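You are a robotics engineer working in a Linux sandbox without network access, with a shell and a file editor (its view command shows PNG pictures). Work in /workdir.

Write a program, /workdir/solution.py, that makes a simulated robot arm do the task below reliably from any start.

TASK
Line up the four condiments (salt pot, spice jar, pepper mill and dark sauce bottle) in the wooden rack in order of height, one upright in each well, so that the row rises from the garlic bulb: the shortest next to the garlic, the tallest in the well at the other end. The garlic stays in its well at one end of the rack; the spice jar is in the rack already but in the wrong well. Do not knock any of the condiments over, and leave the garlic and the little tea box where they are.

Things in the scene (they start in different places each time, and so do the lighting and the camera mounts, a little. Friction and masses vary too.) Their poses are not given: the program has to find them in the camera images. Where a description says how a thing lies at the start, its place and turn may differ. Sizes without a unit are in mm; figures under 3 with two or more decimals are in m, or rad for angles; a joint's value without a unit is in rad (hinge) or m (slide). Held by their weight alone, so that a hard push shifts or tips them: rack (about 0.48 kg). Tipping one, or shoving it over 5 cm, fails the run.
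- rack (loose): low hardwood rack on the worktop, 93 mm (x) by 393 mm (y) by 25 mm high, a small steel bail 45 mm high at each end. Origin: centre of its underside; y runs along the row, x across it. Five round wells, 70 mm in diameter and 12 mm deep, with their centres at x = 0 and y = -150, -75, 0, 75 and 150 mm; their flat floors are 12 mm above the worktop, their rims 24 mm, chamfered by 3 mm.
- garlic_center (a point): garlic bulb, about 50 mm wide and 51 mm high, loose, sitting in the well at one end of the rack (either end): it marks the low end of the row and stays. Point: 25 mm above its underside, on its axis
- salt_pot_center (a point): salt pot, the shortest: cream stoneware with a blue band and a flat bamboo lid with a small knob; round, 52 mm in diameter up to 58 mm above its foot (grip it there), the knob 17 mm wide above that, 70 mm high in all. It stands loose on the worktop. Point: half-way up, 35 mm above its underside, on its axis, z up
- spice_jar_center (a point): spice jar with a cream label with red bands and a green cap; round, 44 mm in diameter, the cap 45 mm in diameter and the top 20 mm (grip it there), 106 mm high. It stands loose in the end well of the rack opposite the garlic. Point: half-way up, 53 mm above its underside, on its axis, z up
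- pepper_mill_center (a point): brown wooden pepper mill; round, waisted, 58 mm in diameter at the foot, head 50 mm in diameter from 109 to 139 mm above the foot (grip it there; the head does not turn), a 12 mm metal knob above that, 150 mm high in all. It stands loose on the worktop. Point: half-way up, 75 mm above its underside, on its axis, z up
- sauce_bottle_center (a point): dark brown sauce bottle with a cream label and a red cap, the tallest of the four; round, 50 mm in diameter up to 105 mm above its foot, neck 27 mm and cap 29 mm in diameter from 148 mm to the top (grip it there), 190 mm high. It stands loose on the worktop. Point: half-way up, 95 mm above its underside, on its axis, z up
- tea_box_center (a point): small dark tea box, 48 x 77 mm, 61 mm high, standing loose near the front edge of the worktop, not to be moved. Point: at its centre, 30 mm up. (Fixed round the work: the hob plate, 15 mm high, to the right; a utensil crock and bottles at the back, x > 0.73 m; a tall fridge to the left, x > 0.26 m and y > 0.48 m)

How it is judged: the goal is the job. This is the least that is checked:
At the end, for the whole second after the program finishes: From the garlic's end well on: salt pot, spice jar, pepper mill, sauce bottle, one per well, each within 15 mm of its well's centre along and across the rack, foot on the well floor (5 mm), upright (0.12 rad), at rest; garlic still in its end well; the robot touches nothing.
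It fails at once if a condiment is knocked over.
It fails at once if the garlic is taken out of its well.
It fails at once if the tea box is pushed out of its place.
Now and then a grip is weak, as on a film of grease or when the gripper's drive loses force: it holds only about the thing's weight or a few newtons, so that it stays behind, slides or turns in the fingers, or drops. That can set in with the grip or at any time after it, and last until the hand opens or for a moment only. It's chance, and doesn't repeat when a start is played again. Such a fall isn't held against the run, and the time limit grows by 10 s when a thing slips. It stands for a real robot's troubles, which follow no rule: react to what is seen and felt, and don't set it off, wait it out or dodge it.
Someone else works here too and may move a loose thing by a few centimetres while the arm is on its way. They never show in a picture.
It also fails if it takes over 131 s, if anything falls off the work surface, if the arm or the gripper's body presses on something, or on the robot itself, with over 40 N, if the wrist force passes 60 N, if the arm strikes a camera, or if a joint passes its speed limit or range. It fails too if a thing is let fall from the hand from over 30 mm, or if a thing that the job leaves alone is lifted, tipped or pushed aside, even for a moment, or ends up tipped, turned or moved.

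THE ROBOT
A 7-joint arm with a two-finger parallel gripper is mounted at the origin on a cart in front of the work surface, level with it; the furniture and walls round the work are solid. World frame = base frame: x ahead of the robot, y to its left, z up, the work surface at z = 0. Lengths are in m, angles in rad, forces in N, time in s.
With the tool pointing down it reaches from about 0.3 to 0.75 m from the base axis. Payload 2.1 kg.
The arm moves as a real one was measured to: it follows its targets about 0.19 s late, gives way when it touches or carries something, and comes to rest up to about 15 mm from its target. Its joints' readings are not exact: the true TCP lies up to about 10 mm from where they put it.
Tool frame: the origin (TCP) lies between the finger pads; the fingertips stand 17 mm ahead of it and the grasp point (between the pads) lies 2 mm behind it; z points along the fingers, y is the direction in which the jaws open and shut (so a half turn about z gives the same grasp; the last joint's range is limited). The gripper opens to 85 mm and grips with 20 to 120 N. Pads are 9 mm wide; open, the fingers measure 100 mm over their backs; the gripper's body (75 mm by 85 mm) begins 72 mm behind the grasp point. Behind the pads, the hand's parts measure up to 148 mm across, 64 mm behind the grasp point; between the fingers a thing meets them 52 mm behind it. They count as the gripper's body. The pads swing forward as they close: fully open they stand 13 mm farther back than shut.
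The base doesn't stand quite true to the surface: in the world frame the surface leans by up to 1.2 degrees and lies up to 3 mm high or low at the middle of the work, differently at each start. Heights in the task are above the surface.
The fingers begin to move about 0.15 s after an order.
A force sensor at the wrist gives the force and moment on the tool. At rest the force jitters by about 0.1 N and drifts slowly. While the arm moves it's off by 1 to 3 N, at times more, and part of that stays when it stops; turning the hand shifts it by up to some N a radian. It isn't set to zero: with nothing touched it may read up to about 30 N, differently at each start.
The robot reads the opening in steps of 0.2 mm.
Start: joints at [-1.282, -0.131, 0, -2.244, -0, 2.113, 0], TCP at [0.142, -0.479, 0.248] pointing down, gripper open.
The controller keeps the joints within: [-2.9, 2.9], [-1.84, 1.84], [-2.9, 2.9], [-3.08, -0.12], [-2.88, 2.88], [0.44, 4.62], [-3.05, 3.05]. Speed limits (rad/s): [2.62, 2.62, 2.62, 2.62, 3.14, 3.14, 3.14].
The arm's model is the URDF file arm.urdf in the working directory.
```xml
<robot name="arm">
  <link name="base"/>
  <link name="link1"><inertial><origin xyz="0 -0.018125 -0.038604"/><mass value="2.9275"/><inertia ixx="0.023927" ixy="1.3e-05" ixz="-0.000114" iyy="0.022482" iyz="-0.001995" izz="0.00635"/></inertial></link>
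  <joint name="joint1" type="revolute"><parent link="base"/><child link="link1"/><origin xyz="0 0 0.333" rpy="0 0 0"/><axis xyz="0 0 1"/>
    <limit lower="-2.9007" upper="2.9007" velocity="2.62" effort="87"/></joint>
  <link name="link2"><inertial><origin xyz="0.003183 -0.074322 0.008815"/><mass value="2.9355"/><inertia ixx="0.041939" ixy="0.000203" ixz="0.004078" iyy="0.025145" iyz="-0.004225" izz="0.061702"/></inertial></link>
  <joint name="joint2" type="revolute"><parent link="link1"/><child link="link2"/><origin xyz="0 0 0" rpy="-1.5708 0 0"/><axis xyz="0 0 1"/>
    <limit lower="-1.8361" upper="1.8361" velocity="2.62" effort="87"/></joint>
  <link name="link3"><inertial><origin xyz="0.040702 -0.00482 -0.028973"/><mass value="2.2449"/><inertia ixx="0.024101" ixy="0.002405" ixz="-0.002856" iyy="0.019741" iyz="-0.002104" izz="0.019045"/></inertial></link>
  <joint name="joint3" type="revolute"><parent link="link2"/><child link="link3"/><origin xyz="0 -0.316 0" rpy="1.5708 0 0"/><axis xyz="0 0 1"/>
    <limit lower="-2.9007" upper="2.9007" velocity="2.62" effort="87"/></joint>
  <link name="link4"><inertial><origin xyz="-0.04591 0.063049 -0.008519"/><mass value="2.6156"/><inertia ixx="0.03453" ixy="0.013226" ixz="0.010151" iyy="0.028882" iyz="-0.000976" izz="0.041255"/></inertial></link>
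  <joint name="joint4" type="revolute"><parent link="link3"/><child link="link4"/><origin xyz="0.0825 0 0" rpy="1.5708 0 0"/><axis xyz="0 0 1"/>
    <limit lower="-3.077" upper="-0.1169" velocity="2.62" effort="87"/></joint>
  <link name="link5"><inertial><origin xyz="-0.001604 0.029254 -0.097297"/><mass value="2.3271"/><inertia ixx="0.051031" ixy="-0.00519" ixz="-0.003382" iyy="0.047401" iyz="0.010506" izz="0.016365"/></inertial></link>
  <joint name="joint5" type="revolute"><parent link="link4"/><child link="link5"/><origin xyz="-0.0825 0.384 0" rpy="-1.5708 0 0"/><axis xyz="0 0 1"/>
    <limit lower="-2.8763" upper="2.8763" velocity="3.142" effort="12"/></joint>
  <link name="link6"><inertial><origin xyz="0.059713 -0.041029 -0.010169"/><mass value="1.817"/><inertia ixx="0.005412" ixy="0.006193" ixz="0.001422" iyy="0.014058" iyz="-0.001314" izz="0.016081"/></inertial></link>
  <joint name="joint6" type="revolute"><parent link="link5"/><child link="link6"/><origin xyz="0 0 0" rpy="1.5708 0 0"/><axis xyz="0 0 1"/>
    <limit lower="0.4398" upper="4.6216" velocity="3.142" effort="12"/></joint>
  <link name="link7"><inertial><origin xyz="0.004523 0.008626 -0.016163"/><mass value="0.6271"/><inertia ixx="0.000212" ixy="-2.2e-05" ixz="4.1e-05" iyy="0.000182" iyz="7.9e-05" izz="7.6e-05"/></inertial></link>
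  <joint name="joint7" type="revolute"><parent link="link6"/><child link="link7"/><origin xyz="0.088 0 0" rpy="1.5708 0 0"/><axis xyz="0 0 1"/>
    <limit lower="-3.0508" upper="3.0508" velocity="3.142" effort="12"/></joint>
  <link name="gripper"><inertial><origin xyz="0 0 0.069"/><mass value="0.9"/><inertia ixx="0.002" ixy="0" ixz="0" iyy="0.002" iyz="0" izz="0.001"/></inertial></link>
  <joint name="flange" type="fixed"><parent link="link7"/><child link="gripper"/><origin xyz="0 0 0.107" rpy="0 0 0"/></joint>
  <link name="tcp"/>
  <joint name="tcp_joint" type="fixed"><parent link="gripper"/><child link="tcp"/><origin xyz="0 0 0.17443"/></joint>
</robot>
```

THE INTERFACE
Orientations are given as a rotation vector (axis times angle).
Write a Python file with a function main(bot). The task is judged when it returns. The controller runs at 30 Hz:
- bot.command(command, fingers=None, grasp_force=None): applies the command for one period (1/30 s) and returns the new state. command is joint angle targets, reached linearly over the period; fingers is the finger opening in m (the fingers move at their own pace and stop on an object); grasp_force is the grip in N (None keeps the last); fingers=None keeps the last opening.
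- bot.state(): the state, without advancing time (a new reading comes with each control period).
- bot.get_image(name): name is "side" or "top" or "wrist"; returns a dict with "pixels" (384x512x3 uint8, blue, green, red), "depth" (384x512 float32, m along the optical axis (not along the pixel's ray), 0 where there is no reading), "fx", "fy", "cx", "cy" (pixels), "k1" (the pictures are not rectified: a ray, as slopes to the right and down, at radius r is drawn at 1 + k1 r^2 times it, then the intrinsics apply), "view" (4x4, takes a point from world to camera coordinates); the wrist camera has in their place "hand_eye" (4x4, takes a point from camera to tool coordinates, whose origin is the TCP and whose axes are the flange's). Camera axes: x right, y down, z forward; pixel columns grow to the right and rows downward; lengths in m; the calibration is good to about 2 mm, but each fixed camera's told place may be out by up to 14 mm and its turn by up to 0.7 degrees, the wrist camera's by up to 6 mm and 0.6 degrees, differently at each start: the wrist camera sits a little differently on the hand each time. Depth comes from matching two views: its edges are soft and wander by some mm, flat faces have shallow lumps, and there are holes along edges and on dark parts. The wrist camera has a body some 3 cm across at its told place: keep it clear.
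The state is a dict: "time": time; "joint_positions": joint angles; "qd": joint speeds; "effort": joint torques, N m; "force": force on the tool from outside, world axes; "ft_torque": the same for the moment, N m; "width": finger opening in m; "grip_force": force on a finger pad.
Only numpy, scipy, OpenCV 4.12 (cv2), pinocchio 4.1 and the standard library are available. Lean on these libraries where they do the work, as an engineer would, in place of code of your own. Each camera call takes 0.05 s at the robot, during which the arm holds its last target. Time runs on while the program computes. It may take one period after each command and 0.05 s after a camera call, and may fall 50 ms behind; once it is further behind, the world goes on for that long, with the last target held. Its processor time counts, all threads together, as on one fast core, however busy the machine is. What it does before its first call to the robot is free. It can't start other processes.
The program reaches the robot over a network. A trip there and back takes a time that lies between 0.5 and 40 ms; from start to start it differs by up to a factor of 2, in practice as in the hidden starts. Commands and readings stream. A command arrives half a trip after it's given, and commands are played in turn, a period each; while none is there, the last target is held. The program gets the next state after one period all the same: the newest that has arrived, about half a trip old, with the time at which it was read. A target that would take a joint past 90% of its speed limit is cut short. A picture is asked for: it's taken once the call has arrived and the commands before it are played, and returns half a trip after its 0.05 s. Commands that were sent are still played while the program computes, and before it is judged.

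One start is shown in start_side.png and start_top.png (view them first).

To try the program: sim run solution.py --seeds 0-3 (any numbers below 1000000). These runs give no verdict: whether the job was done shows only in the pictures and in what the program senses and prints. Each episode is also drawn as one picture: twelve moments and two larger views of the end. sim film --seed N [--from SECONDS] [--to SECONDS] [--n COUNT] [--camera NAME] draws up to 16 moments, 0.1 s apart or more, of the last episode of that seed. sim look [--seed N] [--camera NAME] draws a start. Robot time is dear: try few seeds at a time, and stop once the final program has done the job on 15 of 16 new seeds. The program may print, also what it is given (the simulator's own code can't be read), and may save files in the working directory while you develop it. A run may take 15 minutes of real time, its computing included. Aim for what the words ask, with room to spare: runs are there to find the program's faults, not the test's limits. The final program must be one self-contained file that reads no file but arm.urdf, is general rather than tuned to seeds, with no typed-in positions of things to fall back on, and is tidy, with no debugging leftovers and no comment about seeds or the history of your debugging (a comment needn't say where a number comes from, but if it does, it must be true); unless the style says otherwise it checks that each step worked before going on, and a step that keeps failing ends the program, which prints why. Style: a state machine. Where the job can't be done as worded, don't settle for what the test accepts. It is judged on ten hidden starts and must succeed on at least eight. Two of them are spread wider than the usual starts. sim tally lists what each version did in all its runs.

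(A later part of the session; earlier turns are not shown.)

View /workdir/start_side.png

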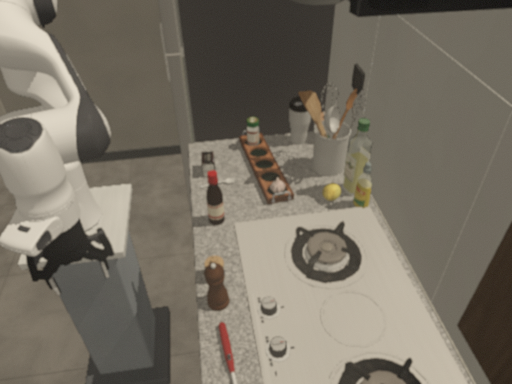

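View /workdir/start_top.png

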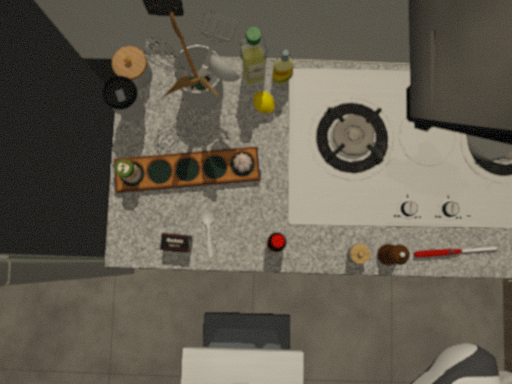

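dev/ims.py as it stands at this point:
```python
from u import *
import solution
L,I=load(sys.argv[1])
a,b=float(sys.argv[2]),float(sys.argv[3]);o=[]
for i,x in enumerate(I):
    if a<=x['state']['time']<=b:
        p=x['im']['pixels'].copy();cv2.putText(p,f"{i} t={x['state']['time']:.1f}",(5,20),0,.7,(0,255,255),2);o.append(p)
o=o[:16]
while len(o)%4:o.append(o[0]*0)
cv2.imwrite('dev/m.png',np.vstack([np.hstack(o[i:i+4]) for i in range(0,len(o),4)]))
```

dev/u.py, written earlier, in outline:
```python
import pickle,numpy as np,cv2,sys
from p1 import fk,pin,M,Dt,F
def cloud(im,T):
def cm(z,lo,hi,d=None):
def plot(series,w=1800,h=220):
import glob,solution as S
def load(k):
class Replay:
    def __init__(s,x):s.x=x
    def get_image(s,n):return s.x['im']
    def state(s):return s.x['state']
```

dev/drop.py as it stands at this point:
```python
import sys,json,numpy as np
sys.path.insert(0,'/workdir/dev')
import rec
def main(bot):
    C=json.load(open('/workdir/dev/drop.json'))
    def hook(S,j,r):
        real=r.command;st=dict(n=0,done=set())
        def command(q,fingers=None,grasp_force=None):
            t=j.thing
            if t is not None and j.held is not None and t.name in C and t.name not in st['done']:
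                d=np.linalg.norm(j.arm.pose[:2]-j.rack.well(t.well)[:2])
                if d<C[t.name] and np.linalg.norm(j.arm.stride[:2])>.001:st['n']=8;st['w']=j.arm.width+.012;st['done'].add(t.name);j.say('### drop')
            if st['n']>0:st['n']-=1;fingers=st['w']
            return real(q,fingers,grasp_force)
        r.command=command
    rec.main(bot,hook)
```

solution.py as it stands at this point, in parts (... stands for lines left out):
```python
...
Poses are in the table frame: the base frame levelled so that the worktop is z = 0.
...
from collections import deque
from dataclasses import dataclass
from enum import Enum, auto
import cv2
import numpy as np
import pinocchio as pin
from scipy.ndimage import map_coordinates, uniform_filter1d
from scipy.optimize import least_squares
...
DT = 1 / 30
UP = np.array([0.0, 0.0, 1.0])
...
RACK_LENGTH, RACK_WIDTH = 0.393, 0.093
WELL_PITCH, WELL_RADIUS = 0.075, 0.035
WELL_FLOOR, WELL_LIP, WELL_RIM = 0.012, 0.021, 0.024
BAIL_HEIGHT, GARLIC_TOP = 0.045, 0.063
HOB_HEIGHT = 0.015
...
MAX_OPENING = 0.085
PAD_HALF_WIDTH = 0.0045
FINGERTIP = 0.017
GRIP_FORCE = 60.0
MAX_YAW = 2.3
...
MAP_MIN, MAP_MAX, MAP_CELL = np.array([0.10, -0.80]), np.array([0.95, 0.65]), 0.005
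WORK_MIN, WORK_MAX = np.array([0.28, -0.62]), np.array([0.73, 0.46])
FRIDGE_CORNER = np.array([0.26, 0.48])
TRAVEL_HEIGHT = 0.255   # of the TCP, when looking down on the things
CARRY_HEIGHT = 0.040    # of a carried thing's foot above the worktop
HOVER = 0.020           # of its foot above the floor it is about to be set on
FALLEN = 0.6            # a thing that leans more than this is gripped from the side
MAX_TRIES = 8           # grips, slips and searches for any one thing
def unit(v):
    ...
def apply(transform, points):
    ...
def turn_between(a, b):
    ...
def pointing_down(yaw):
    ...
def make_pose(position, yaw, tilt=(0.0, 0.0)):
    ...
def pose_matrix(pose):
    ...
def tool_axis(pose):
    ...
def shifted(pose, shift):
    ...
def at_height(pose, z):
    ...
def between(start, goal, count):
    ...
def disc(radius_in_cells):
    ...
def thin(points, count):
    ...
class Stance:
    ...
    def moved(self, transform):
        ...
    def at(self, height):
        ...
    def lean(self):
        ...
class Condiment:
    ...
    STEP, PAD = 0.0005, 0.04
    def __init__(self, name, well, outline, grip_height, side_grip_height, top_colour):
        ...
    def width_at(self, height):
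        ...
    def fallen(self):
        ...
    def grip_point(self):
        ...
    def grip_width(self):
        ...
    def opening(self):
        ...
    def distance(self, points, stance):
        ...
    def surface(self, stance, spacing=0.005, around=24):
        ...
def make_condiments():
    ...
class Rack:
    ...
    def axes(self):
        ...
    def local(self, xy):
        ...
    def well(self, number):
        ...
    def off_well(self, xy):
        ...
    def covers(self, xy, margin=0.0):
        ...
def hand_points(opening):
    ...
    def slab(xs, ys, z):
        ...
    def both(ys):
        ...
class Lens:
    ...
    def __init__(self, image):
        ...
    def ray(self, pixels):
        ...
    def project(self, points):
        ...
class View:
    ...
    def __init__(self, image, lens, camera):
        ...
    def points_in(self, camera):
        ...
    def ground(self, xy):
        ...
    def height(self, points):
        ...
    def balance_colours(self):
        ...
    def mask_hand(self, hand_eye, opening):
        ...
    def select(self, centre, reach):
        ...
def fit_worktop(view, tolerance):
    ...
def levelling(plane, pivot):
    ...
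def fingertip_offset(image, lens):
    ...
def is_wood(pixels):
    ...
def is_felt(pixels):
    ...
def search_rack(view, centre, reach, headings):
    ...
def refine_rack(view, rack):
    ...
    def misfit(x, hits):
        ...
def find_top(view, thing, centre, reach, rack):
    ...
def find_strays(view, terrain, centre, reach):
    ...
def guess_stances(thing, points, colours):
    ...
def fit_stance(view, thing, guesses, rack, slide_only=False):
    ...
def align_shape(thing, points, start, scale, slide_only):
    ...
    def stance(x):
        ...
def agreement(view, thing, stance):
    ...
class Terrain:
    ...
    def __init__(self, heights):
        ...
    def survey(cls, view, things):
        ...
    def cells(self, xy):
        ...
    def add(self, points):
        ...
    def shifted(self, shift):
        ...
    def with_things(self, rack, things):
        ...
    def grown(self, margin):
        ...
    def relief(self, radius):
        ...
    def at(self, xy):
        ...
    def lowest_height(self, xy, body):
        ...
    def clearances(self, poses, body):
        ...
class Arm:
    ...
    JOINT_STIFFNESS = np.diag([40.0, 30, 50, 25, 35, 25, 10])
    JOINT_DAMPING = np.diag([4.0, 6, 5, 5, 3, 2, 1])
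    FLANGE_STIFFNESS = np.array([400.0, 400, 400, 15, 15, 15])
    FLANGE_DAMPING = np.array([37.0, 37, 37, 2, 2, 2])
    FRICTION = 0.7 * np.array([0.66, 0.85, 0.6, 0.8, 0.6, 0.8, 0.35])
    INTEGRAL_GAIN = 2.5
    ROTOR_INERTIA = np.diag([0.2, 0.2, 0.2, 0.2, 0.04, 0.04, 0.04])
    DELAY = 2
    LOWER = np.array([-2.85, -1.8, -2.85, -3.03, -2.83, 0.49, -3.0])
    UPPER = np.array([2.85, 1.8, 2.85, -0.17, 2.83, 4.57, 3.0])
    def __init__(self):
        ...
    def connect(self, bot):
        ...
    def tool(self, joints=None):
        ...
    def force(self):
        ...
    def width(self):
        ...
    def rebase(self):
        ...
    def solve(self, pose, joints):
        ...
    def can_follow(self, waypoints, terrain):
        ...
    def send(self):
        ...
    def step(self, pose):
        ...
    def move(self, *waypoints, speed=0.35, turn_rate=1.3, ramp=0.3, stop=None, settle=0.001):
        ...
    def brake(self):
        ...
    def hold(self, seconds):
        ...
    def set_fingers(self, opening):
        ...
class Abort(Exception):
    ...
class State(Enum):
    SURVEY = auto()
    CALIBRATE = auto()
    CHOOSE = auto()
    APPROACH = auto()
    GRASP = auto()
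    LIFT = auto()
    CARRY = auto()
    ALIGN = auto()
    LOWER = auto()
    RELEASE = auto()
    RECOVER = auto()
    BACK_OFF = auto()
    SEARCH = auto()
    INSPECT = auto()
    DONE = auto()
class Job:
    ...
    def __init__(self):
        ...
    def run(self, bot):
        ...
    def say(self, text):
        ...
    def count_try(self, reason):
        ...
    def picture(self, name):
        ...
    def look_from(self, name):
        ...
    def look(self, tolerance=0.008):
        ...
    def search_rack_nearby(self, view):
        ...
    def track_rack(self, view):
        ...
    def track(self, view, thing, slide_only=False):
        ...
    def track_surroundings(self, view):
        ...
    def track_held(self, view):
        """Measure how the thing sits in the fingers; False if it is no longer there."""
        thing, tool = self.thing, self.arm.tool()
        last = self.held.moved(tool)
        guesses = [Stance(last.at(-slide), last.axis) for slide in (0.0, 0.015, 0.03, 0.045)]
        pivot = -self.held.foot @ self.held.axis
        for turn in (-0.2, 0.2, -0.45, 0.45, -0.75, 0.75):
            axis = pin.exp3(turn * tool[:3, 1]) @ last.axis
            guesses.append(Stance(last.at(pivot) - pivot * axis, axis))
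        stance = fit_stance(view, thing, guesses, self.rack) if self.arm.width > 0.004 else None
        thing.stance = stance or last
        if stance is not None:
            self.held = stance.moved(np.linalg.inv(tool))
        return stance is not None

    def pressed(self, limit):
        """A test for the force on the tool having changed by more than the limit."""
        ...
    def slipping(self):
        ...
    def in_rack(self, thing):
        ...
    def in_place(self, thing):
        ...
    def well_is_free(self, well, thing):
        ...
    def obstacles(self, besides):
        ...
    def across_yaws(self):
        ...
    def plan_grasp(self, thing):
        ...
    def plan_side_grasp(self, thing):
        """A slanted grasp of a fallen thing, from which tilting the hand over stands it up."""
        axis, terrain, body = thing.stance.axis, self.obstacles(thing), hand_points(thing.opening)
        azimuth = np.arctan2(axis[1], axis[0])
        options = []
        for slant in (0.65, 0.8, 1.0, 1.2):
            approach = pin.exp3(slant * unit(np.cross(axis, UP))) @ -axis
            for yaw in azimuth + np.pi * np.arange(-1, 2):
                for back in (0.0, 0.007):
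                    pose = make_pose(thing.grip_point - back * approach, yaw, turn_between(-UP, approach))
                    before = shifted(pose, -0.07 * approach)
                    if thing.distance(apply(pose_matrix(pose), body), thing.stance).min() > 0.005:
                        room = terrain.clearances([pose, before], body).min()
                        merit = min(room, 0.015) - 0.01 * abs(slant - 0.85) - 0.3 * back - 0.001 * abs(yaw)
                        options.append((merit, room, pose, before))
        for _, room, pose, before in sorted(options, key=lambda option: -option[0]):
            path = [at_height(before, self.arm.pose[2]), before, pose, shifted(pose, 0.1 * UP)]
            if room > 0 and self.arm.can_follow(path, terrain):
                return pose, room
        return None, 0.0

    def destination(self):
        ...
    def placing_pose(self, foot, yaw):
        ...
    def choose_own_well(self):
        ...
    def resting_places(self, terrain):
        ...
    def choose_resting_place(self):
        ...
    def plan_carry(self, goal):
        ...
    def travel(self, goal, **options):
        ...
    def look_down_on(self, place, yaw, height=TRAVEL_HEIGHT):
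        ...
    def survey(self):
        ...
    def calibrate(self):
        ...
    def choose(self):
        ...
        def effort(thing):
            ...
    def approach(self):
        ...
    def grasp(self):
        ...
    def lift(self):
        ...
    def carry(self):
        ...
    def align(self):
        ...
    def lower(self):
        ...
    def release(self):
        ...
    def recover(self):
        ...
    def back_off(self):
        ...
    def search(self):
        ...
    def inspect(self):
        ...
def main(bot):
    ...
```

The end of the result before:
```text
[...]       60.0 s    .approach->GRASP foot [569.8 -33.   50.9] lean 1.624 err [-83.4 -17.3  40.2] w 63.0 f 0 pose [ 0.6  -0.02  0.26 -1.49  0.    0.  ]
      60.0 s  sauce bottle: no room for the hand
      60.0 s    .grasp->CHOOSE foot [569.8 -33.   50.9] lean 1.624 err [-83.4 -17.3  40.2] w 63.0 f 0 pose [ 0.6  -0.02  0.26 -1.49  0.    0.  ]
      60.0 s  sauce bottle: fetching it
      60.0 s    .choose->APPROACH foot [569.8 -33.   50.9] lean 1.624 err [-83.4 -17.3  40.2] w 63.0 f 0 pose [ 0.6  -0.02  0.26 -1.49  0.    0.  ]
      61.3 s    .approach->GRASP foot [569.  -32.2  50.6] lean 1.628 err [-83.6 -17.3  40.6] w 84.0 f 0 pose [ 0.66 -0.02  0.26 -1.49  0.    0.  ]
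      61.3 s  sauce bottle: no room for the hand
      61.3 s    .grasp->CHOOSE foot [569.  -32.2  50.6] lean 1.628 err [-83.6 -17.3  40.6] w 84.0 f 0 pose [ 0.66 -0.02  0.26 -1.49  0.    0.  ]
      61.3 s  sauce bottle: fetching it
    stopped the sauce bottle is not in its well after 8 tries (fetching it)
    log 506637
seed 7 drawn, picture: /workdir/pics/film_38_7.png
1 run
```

```bash
cd /workdir; python dev/ims.py 506637 56 62
```

View /workdir/dev/m.png

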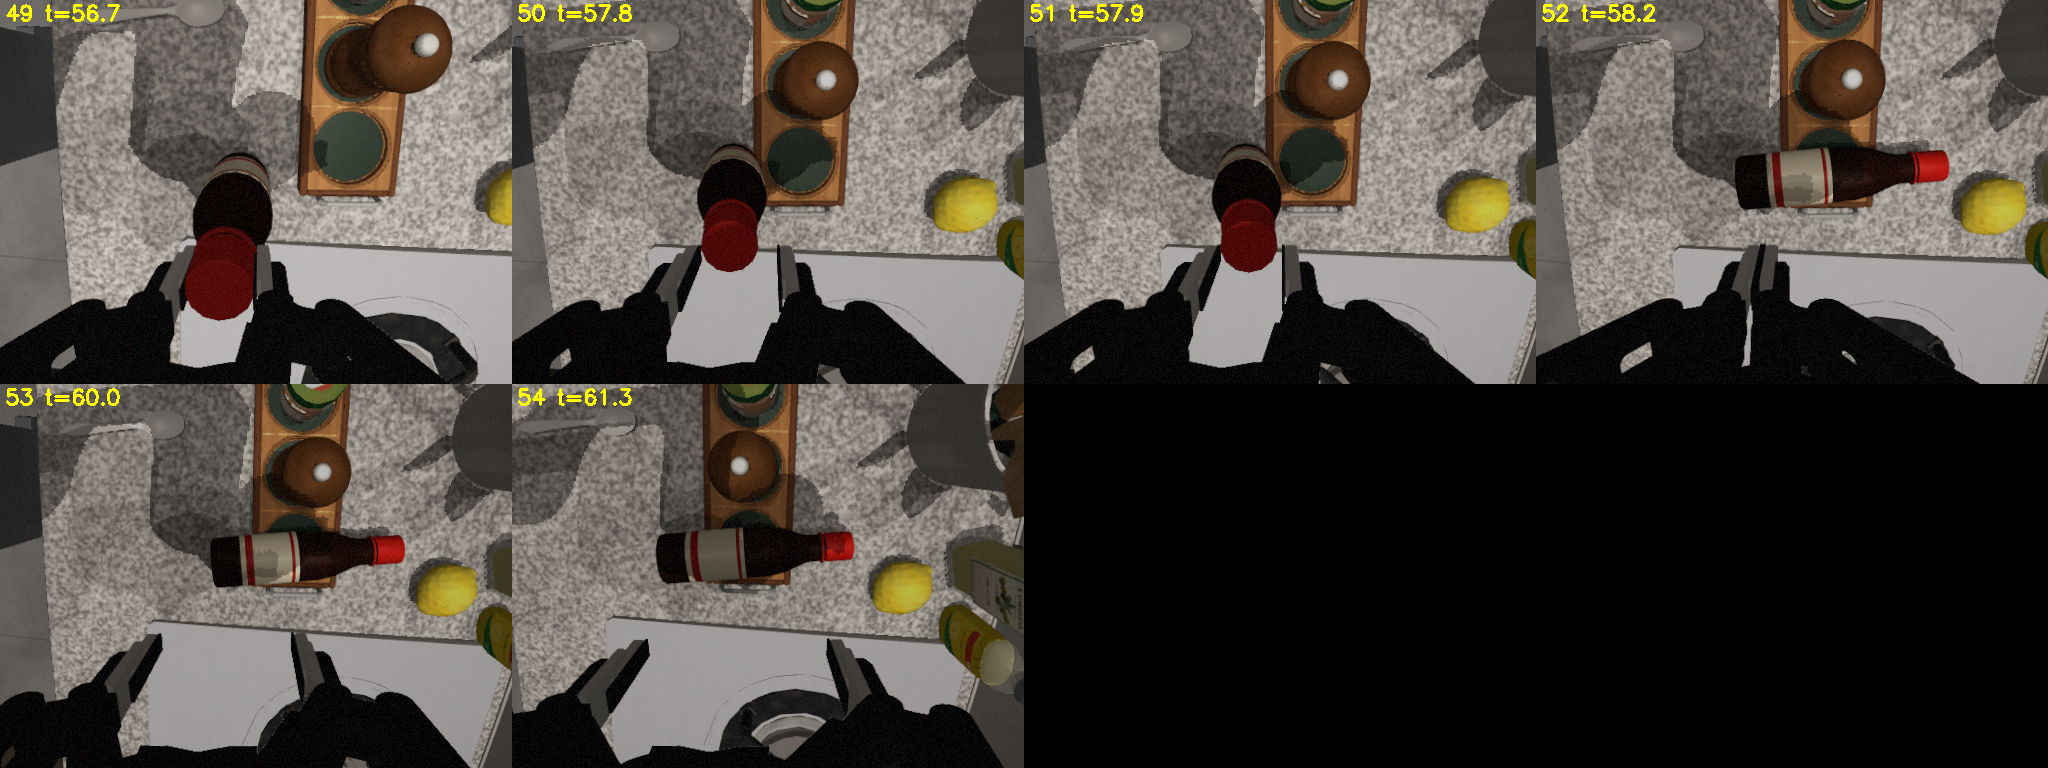

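```bash
cd /workdir; cat > dev/t6.py <<'E'
from u import *
import copy,time,collections
L,I=load('506637');x0=I[0];D=x0['im']
j=job_at(x0);j.survey();T=j.terrain
rng=np.random.default_rng(1);res=collections.Counter();tm=[]
for n in range(120):
    j=job_at(I[54],j);j.terrain=T;k=n%4;t=j.thing=j.things[k]
    for o in j.things:o.stance=S.Stance(j.rack.well(o.well),S.UP)
    az=rng.uniform(-np.pi,np.pi);a=np.r_[np.cos(az),np.sin(az),0]
    while 1:
        c=np.r_[rng.uniform(.42,.72),rng.uniform(-.3,.3),t.radius];t.stance=S.Stance(c-a*t.height/2,a)
        g=j.obstacles(t).at(t.surface(t.stance)[:,:2])
        if g.max()<.03:t.stance.foot[2]+=g.max()*(g.max()>.01);break
    p=S.make_pose(np.r_[t.grip_point[:2],.255],-1.4);q=j.arm.solve(p,j.arm.wanted[-1]);j.arm.wanted.append(q);j.arm.pose=p
    t0=time.process_time();g,room=j.plan_side_grasp(t);out='nograsp'
    if g is not None:
        j.held=t.stance.moved(np.linalg.inv(S.pose_matrix(g)));up=S.shifted(g,.04*S.UP)
        for pp in S.between(p,up,30):q=j.arm.solve(pp,q) if j.arm.solve(pp,q) is not None else q
        j.arm.wanted.append(q);j.arm.pose=up;sl=round(np.arccos(-j.held.axis[2]),2)
        try:j.choose_resting_place();out=f'ok {sl}'
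        except S.Abort:out=f'noplace {sl} {t.name}'
    tm.append(time.process_time()-t0);res[out]+=1
    if not out.startswith('ok'):print(t.name,c[:2].round(2),round(np.degrees(az)),out,round(tm[-1],2))
print(sorted(res.items()),np.max(tm),np.mean(tm))
E
sed -i 's/for slant in (0.65, 0.8, 1.0, 1.2):/for slant in (0.65, 0.8, 1.0, 1.2, 1.4, 1.57):/' solution.py; python dev/t6.py
```

```text
spice jar [ 0.7  -0.11] 4 noplace 1.57 spice jar 0.11
sauce bottle [ 0.67 -0.13] -177 nograsp 0.01
spice jar [0.48 0.2 ] 97 nograsp 0.01
salt pot [0.53 0.14] 48 noplace 1.2 salt pot 0.08
spice jar [0.52 0.03] 55 noplace 1.4 spice jar 0.09
salt pot [ 0.55 -0.08] -28 noplace 1.57 salt pot 0.11
spice jar [ 0.66 -0.12] 2 nograsp 0.01
salt pot [0.53 0.  ] -43 noplace 1.4 salt pot 0.08
salt pot [0.47 0.01] 163 noplace 1.4 salt pot 0.1
salt pot [0.56 0.23] -31 noplace 1.4 salt pot 0.08
pepper mill [ 0.61 -0.23] -58 nograsp 0.01
salt pot [0.55 0.05] 18 noplace 1.4 salt pot 0.08
salt pot [0.55 0.08] -21 noplace 1.4 salt pot 0.08
spice jar [0.53 0.03] -43 noplace 1.4 spice jar 0.08
sauce bottle [0.46 0.28] -26 nograsp 0.01
salt pot [0.54 0.29] 50 noplace 1.2 salt pot 0.08
pepper mill [0.43 0.11] 177 nograsp 0.07
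salt pot [0.54 0.12] -22 noplace 1.4 salt pot 0.08
pepper mill [ 0.55 -0.02] -81 nograsp 0.01
sauce bottle [ 0.68 -0.17] 20 nograsp 0.01
salt pot [ 0.42 -0.2 ] 153 noplace 1.4 salt pot 0.12
salt pot [ 0.45 -0.11] 90 nograsp 0.01
salt pot [ 0.49 -0.24] 160 noplace 1.4 salt pot 0.12
sauce bottle [ 0.63 -0.18] -140 nograsp 0.01
[('nograsp', 10), ('noplace 1.2 salt pot', 2), ('noplace 1.4 salt pot', 8), ('noplace 1.4 spice jar', 2), ('noplace 1.57 salt pot', 1), ('noplace 1.57 spice jar', 1), ('ok 0.65', 1), ('ok 0.8', 50), ('ok 1.0', 16), ('ok 1.2', 12), ('ok 1.4', 15), ('ok 1.57', 2)] 0.12092323699999952 0.047710483075
```

```bash
cd /workdir; python - <<'E'
exec(open('dev/ed.py').read())
R("""        thing.stance = stance or last
        if stance is not None:
            self.held = stance.moved(np.linalg.inv(tool))
        return stance is not None
""","""        thing.stance = stance or last
        gap = apply(tool, between(-0.02 * UP, FINGERTIP * UP, 8))
        if stance is None or thing.distance(gap, stance).min() > -0.002:
            return False
        self.held = stance.moved(np.linalg.inv(tool))
        return True
""")
W()
E
sed -i "s/st\['w'\]=j.arm.width+.012/st['w']=j.arm.width+.03/; s/st\['n'\]=8/st['n']=10/" dev/drop.py
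echo '{"sauce bottle":0.075}' > dev/drop.json
sim run dev/drop.py --seeds 7 > dev/out.txt
echo '{"spice jar":0.135,"pepper mill":0.08,"salt pot":0.08}' > dev/drop.json
sim run dev/drop.py --seeds 9,12 >> dev/out.txt; awk '/^seed|peaks/{print;p=0} /###/{p=1} p{print} /in its well/{p=0} /stopped|complete| log /{print}' dev/out.txt | cut -c1-200
```

```text
seed 7: ran (95.67 s, 1.7 s of it while the program computed)
  peaks (forces smoothed over 0.04 s; joint_speed as a share of its limit): {'wrist_N': 7.52, 'joint_speed': 0.55}
      42.5 s  ### drop
      42.7 s    .carry->RECOVER foot [544.1 -29.8  38.7] lean 0.007 err [-106.   -15.4   27.4] w 28.5 f 11 pose [ 0.6  -0.03  0.23 -1.52 -0.   -0.  ] held [ -1.1   1.2 168.3]
      43.0 s  sauce bottle: it has slipped out of the fingers
      43.0 s    .recover->BACK_OFF foot [607.2 -30.6  67.4] lean 0.005 err [-42.9 -16.2  56. ] w 57.1 f 0 pose [ 0.61 -0.03  0.23 -1.52 -0.   -0.  ] held [ -1.1   1.2 168.3]
      44.2 s    .back_off->APPROACH foot [607.2 -30.6  67.4] lean 0.005 err [-42.9 -16.2  56. ] w 0.0 f 0 pose [ 0.61 -0.03  0.29 -1.52 -0.   -0.  ]
      45.1 s    .approach->GRASP foot [555.8 -31.4  24. ] lean 1.576 err [-95.6 -15.6  13.5] w 63.0 f 0 pose [ 0.61 -0.03  0.26 -1.49  0.    0.  ]
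      50.0 s    .grasp->LIFT foot [554.2 -23.9  25.6] lean 1.578 err [-97.1  -8.1  15.1] w 46.4 f 63 pose [ 0.46 -0.03  0.03  0.07  0.01 -0.18] held [90.6 -1.8 20.7]
      51.1 s    .lift->CARRY foot [554.2 -23.9  25.6] lean 1.578 err [-97.1  -8.1  15.1] w 46.4 f 63 pose [ 0.46 -0.03  0.07  0.07  0.01 -0.18] held [90.6 -1.8 20.7]
      56.0 s    .carry->ALIGN foot [554.4 -24.4  68. ] lean 1.575 err [-97.   -8.6  57.5] w 46.4 f 63 pose [ 0.46 -0.04  0.14 -2.33  1.03 -0.95] held [91.  -0.9 21.2]
      56.0 s    .align->LOWER foot [460.8 -33.4  41.6] lean 0.006 err [-190.5  -17.7   31.2] w 46.4 f 63 pose [ 0.46 -0.04  0.14 -2.33  1.03 -0.95] held [91.4 -1.  20.3]
      58.0 s    .lower->RELEASE foot [460.  -32.3  -4.9] lean 0.008 err [-191.3  -16.5  -15.4] w 46.4 f 63 pose [ 0.46 -0.04  0.08 -2.33  1.03 -0.95] held [91.5 -0.8 18.9]
      59.6 s    .release->CHOOSE foot [459.2 -32.1  -6.6] lean 0.042 err [-192.1  -16.3  -17.1] w 70.4 f 0 pose [ 0.42 -0.08  0.1  -2.32  1.05 -0.95]
      59.6 s  sauce bottle: fetching it
      59.6 s    .choose->APPROACH foot [459.2 -32.1  -6.6] lean 0.042 err [-192.1  -16.3  -17.1] w 70.4 f 0 pose [ 0.42 -0.08  0.1  -2.32  1.05 -0.95]
      62.2 s    .approach->GRASP foot [471.7 -38.9   0.3] lean 0.006 err [-179.6  -23.2  -10.2] w 63.0 f 0 pose [ 0.47 -0.03  0.26 -1.61  0.    0.  ]
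      66.1 s    .grasp->LIFT foot [471.8 -36.    0. ] lean 0.004 err [-179.5  -20.2  -10.5] w 27.0 f 59 pose [ 0.47 -0.04  0.17 -1.61  0.    0.  ] held [ -1.3   1.2 167.8]
      67.2 s    .lift->CARRY foot [471.8 -36.    0. ] lean 0.004 err [-179.5  -20.2  -10.5] w 27.0 f 59 pose [ 0.47 -0.04  0.21 -1.61  0.    0.  ] held [ -1.3   1.2 167.8]
      68.5 s    .carry->CARRY foot [471.9 -35.4  42.4] lean 0.006 err [-179.4  -19.6   32. ] w 27.0 f 59 pose [ 0.55 -0.03  0.21 -1.57 -0.   -0.  ] held [ -1.5   0.8 167.6]
      71.1 s    .carry->ALIGN foot [548.  -25.4  39.3] lean 0.005 err [-102.1  -11.2   28.1] w 27.0 f 59 pose [ 0.65 -0.01  0.22 -1.52 -0.   -0.  ] held [ -1.4   0.8 167.6]
      71.1 s    .align->LOWER foot [651.6 -13.   53.8] lean 0.004 err [ 0.9  1.2 43.7] w 27.0 f 59 pose [ 0.65 -0.01  0.22 -1.52 -0.   -0.  ] held [ -1.4   1.  167.7]
      73.1 s    .lower->RELEASE foot [650.8 -14.   10.2] lean 0.004 err [0.2 0.2 0.1] w 27.0 f 60 pose [ 0.65 -0.01  0.17 -1.52 -0.   -0.  ] held [ -1.9   1.6 167.6]
      74.6 s  sauce bottle: in its well, 2.2 mm off centre
      94.2 s  the row is complete
    log 506637
seed 7 drawn, picture: /workdir/pics/film_39_7.png
seed 9: ran (77.34 s, 1.59 s of it while the program computed)
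  peaks (forces smoothed over 0.04 s; joint_speed as a share of its limit): {'wrist_N': 8.3, 'joint_speed': 0.56}; upsets: ['salt_pot was moved 22 mm at 44.2 s']
       9.4 s  ### drop
       9.5 s    .carry->RECOVER foot [565.6 300.   41.3] lean 0.010 err [-49.5 140.9  29.2] w 44.0 f 24 pose [ 0.58  0.27  0.14 -1.26 -0.   -0.  ] held [-1.5 -0.1 94.2]
       9.9 s  spice jar: it has slipped out of the fingers
       9.9 s    .recover->BACK_OFF foot [578.1 269.8  23.9] lean 0.238 err [-37.  110.7  11.8] w 72.0 f 0 pose [ 0.58  0.26  0.14 -1.26 -0.   -0.  ] held [-1.5 -0.1 94.2]
      12.0 s    .back_off->APPROACH foot [578.1 269.8  23.9] lean 0.238 err [-37.  110.7  11.8] w 63.0 f 0 pose [ 0.58  0.26  0.26 -1.26 -0.   -0.  ]
      12.6 s    .approach->GRASP foot [580.6 268.1  31.4] lean 1.125 err [-36.2 109.2  19.1] w 79.0 f 0 pose [ 0.57  0.29  0.26 -1.26  0.    0.  ]
      21.1 s    .grasp->LIFT foot [576.6 271.8  33.2] lean 1.141 err [-40.2 112.9  21. ] w 42.1 f 63 pose [ 0.56  0.33  0.07  1.85 -0.12 -0.03] held [-57.5  -0.8  42.7]
      21.9 s    .lift->CARRY foot [576.6 271.8  33.2] lean 1.141 err [-40.2 112.9  21. ] w 42.1 f 63 pose [ 0.56  0.33  0.1   1.85 -0.12 -0.03] held [-57.5  -0.8  42.7]
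      24.3 s    .carry->ALIGN foot [577.3 270.4  61.9] lean 1.146 err [-37.4 110.4  48. ] w 42.1 f 63 pose [0.47 0.31 0.12 1.85 0.98 0.28] held [-57.5  -0.   42.6]
      24.3 s    .align->LOWER foot [468.2 316.1  45.2] lean 0.002 err [-146.5  156.2   31.3] w 42.1 f 63 pose [0.47 0.31 0.12 1.85 0.98 0.28] held [-58.7  -0.1  43.1]
      26.2 s    .lower->RELEASE foot [470.2 317.6  -2.1] lean 0.006 err [-144.5  157.7  -16. ] w 42.1 f 63 pose [0.47 0.31 0.07 1.85 0.98 0.28] held [-58.7   0.   42.6]
      27.7 s    .release->CHOOSE foot [470.  314.5  -4.7] lean 0.032 err [-137.5  159.6  -12.7] w 66.1 f 0 pose [0.48 0.26 0.1  1.85 0.99 0.28]
      27.7 s  spice jar: fetching it
      27.7 s    .choose->APPROACH foot [470.  314.5  -4.7] lean 0.032 err [-137.5  159.6  -12.7] w 66.1 f 0 pose [0.48 0.26 0.1  1.85 0.99 0.28]
      29.4 s    .approach->GRASP foot [478.4 318.4   1.3] lean 0.009 err [-137.2  161.   -13.8] w 79.0 f 0 pose [0.47 0.32 0.26 1.84 0.   0.  ]
      33.5 s    .grasp->LIFT foot [475.5 320.7   1.1] lean 0.009 err [-140.1  163.4  -14. ] w 42.6 f 64 pose [0.48 0.32 0.1  1.84 0.   0.  ] held [-1.8 -2.  95.6]
      34.6 s    .lift->CARRY foot [475.5 320.7   1.1] lean 0.009 err [-140.1  163.4  -14. ] w 42.6 f 64 pose [0.48 0.32 0.13 1.84 0.   0.  ] held [-1.8 -2.  95.6]
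      37.0 s    .carry->CARRY foot [475.7 320.2  42.5] lean 0.009 err [-138.2  162.5   27.9] w 42.6 f 64 pose [ 0.51  0.2   0.13  1.86  0.   -0.  ] held [-1.3 -0.5 94. ]
      38.8 s    .carry->ALIGN foot [515.7 201.1  39.3] lean 0.004 err [-99.9  44.1  26.2] w 42.6 f 64 pose [ 0.62  0.16  0.14  1.88  0.01 -0.  ] held [-1.3 -0.7 94. ]
      38.9 s    .align->LOWER foot [617.6 156.   45.6] lean 0.003 err [ 0.4 -0.6 34.3] w 42.6 f 64 pose [ 0.62  0.16  0.14  1.88  0.01 -0.  ] held [-1.5 -0.6 94. ]
      40.5 s    .lower->RELEASE foot [619.4 156.9  10.7] lean 0.008 err [ 2.3  0.3 -0.6] w 42.6 f 64 pose [ 0.62  0.16  0.1   1.88  0.01 -0.  ] held [-2.  -0.6 94. ]
      42.0 s  spice jar: in its well, 2.7 mm off centre
      65.6 s  ### drop
      65.8 s    .carry->RECOVER foot [555.3  33.   38.8] lean 0.004 err [-85.3 -52.5  27.8] w 51.5 f 11 pose [ 0.59  0.06  0.09 -1.26 -0.   -0.01] held [-1.1  0.4 39.5]
      66.1 s  salt pot: it has slipped out of the fingers
      66.1 s    .recover->BACK_OFF foot [596.1  65.5  53.4] lean 0.004 err [-44.6 -20.1  42.3] w 80.1 f 0 pose [ 0.59  0.06  0.09 -1.26 -0.   -0.01] held [-1.1  0.4 39.5]
      68.5 s    .back_off->APPROACH foot [596.1  65.5  53.4] lean 0.004 err [-44.6 -20.1  42.3] w 49.3 f 0 pose [ 0.59  0.06  0.26 -1.25 -0.   -0.01]
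      69.1 s    .approach->GRASP foot [568.9  55.8  24.2] lean 1.547 err [-74.3 -28.4  13.1] w 85.1 f 0 pose [ 0.6   0.07  0.26 -1.26  0.    0.  ]
      69.1 s  salt pot: no room for the hand
      69.1 s    .grasp->CHOOSE foot [568.9  55.8  24.2] lean 1.547 err [-74.3 -28.4  13.1] w 85.1 f 0 pose [ 0.6   0.07  0.26 -1.26  0.    0.  ]
      69.1 s  salt pot: fetching it
      69.1 s    .choose->APPROACH foot [568.9  55.8  24.2] lean 1.547 err [-74.3 -28.4  13.1] w 85.1 f 0 pose [ 0.6   0.07  0.26 -1.26  0.    0.  ]
      70.3 s    .approach->GRASP foot [569.9  54.7  25.1] lean 1.548 err [-73.4 -28.2  12.9] w 85.1 f 0 pose [ 0.53  0.04  0.26 -1.26  0.    0.  ]
      74.9 s    .grasp->LIFT foot [568.1  58.2  23.9] lean 1.545 err [-75.1 -24.7  11.7] w 48.2 f 64 pose [ 0.53  0.05  0.03  0.32 -0.01  0.02] held [36.5 -1.7  5.5]
    stopped there is nowhere to stand the salt pot
    stopped there is nowhere to stand the salt pot
    log 949227
    log 949227
seed 12: ran (16.7 s, 0.47 s of it while the program computed)
  peaks (forces smoothed over 0.04 s; joint_speed as a share of its limit): {'wrist_N': 5.45, 'joint_speed': 0.42}
      10.8 s  ### drop
      11.0 s    .carry->RECOVER foot [640.3   9.4  42. ] lean 0.013 err [  -1.1 -150.6   30.8] w 44.0 f 24 pose [ 0.64  0.04  0.14 -1.51 -0.   -0.  ] held [-0.5  1.3 94.3]
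      11.3 s  spice jar: the grip has given way
      11.3 s    .recover->ALIGN foot [629.6  50.7  25.9] lean 0.130 err [ -11.8 -109.3   14.8] w 72.7 f 0 pose [ 0.64  0.05  0.14 -1.51 -0.   -0.  ] held [  4.8  14.9 116.9]
      11.4 s    .align->RECOVER foot [631.1  53.1  24.4] lean 0.066 err [  -9.7 -107.3   12.6] w 61.7 f 0 pose [ 0.64  0.05  0.14 -1.51 -0.   -0.  ] held [  2.1  13.4 118.4]
      11.7 s  spice jar: it has slipped out of the fingers
      11.7 s    .recover->BACK_OFF foot [649.8  59.9  23.4] lean 0.038 err [   9.  -100.4   11.6] w 14.2 f 3 pose [ 0.64  0.05  0.14 -1.51 -0.   -0.  ] held [  2.1  13.4 118.4]
      13.1 s    .back_off->APPROACH foot [649.8  59.9  23.4] lean 0.038 err [   9.  -100.4   11.6] w 0.0 f 0 pose [ 0.64  0.05  0.26 -1.52 -0.   -0.01]
      13.7 s    .approach->GRASP foot [646.4  86.4  53.9] lean 1.762 err [  4.7 -72.1  42.4] w 68.4 f 0 pose [ 0.65  0.06  0.26 -1.49  0.    0.  ]
      13.7 s  spice jar: no room for the hand
      13.7 s    .grasp->CHOOSE foot [646.4  86.4  53.9] lean 1.762 err [  4.7 -72.1  42.4] w 68.4 f 0 pose [ 0.65  0.06  0.26 -1.49  0.    0.  ]
      13.7 s  spice jar: fetching it
      13.7 s    .choose->APPROACH foot [646.4  86.4  53.9] lean 1.762 err [  4.7 -72.1  42.4] w 68.4 f 0 pose [ 0.65  0.06  0.26 -1.49  0.    0.  ]
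      14.6 s    .approach->GRASP foot [645.   86.6  55. ] lean 1.758 err [  4.7 -72.5  42. ] w 79.5 f 0 pose [ 0.64  0.15  0.26 -1.49  0.    0.  ]
      14.6 s  spice jar: no room for the hand
      14.6 s    .grasp->CHOOSE foot [645.   86.6  55. ] lean 1.758 err [  4.7 -72.5  42. ] w 79.5 f 0 pose [ 0.64  0.15  0.26 -1.49  0.    0.  ]
      14.6 s  spice jar: fetching it
      14.6 s    .choose->APPROACH foot [645.   86.6  55. ] lean 1.758 err [  4.7 -72.5  42. ] w 79.5 f 0 pose [ 0.64  0.15  0.26 -1.49  0.    0.  ]
      15.3 s    .approach->GRASP foot [644.9  86.3  54.9] lean 1.754 err [  4.6 -72.9  41.9] w 79.5 f 0 pose [ 0.64  0.15  0.26 -1.49  0.    0.  ]
      15.3 s  spice jar: no room for the hand
      15.3 s    .grasp->CHOOSE foot [644.9  86.3  54.9] lean 1.754 err [  4.6 -72.9  41.9] w 79.5 f 0 pose [ 0.64  0.15  0.26 -1.49  0.    0.  ]
      15.3 s  spice jar: fetching it
    stopped the spice jar is not in its well after 8 tries (fetching it)
    stopped the spice jar is not in its well after 8 tries (fetching it)
    log 367911
seed 9 drawn, picture: /workdir/pics/film_41_9.png
seed 12 drawn, picture: /workdir/pics/film_41_12.png
```

View /workdir/pics/film_39_7.png

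```bash
cd /workdir; python dev/ims.py 367911 11 16; sim film --seed 7 --from 48 --to 60 --n 8
```

View /workdir/dev/m.png

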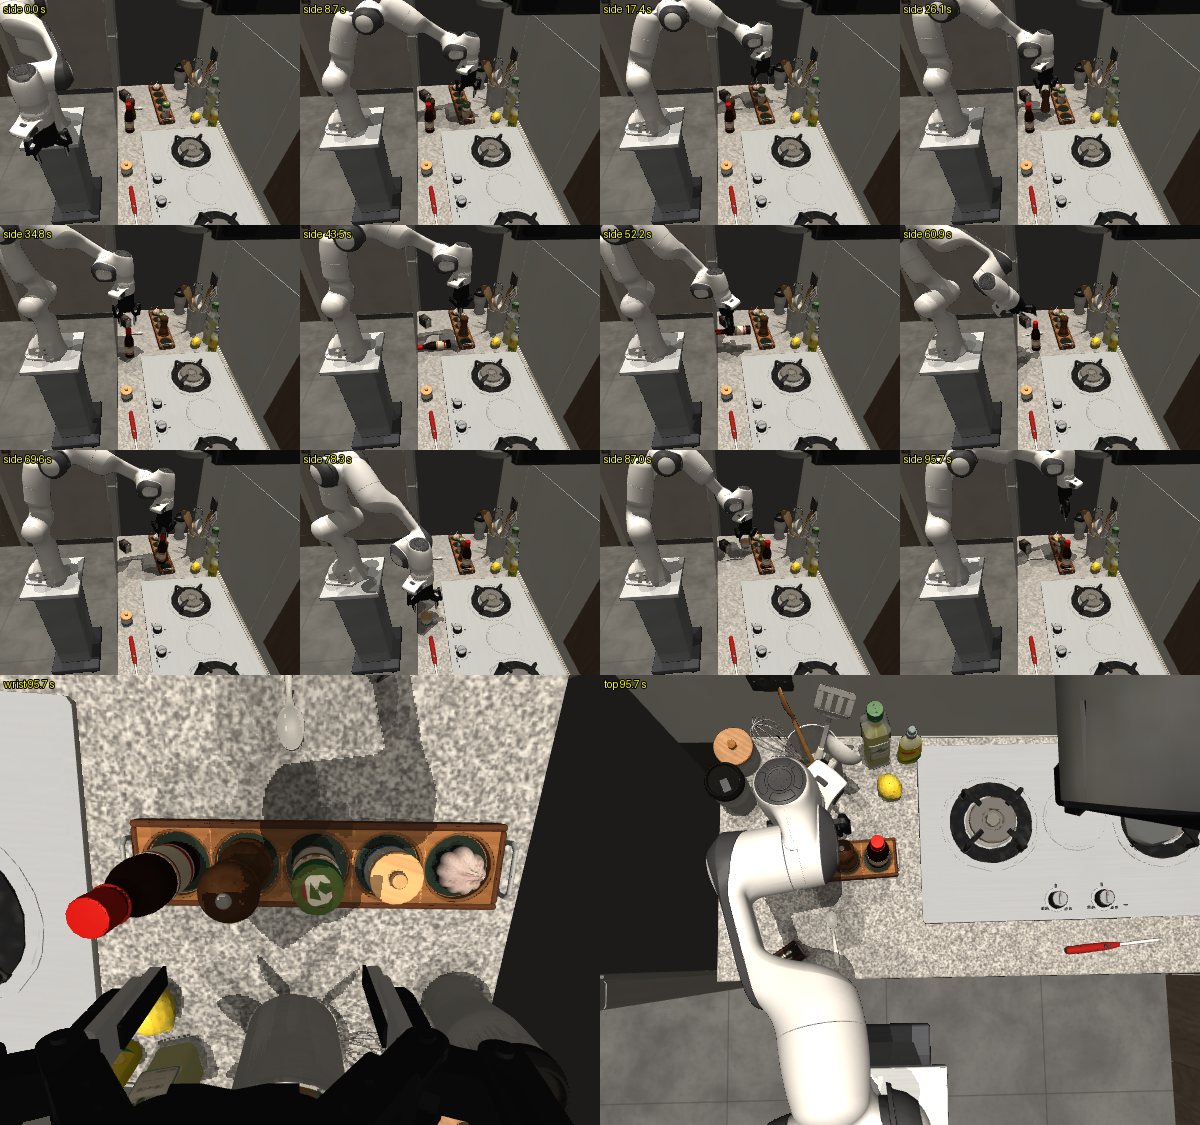

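```text
picture: /workdir/pics/part_1_7.png
```

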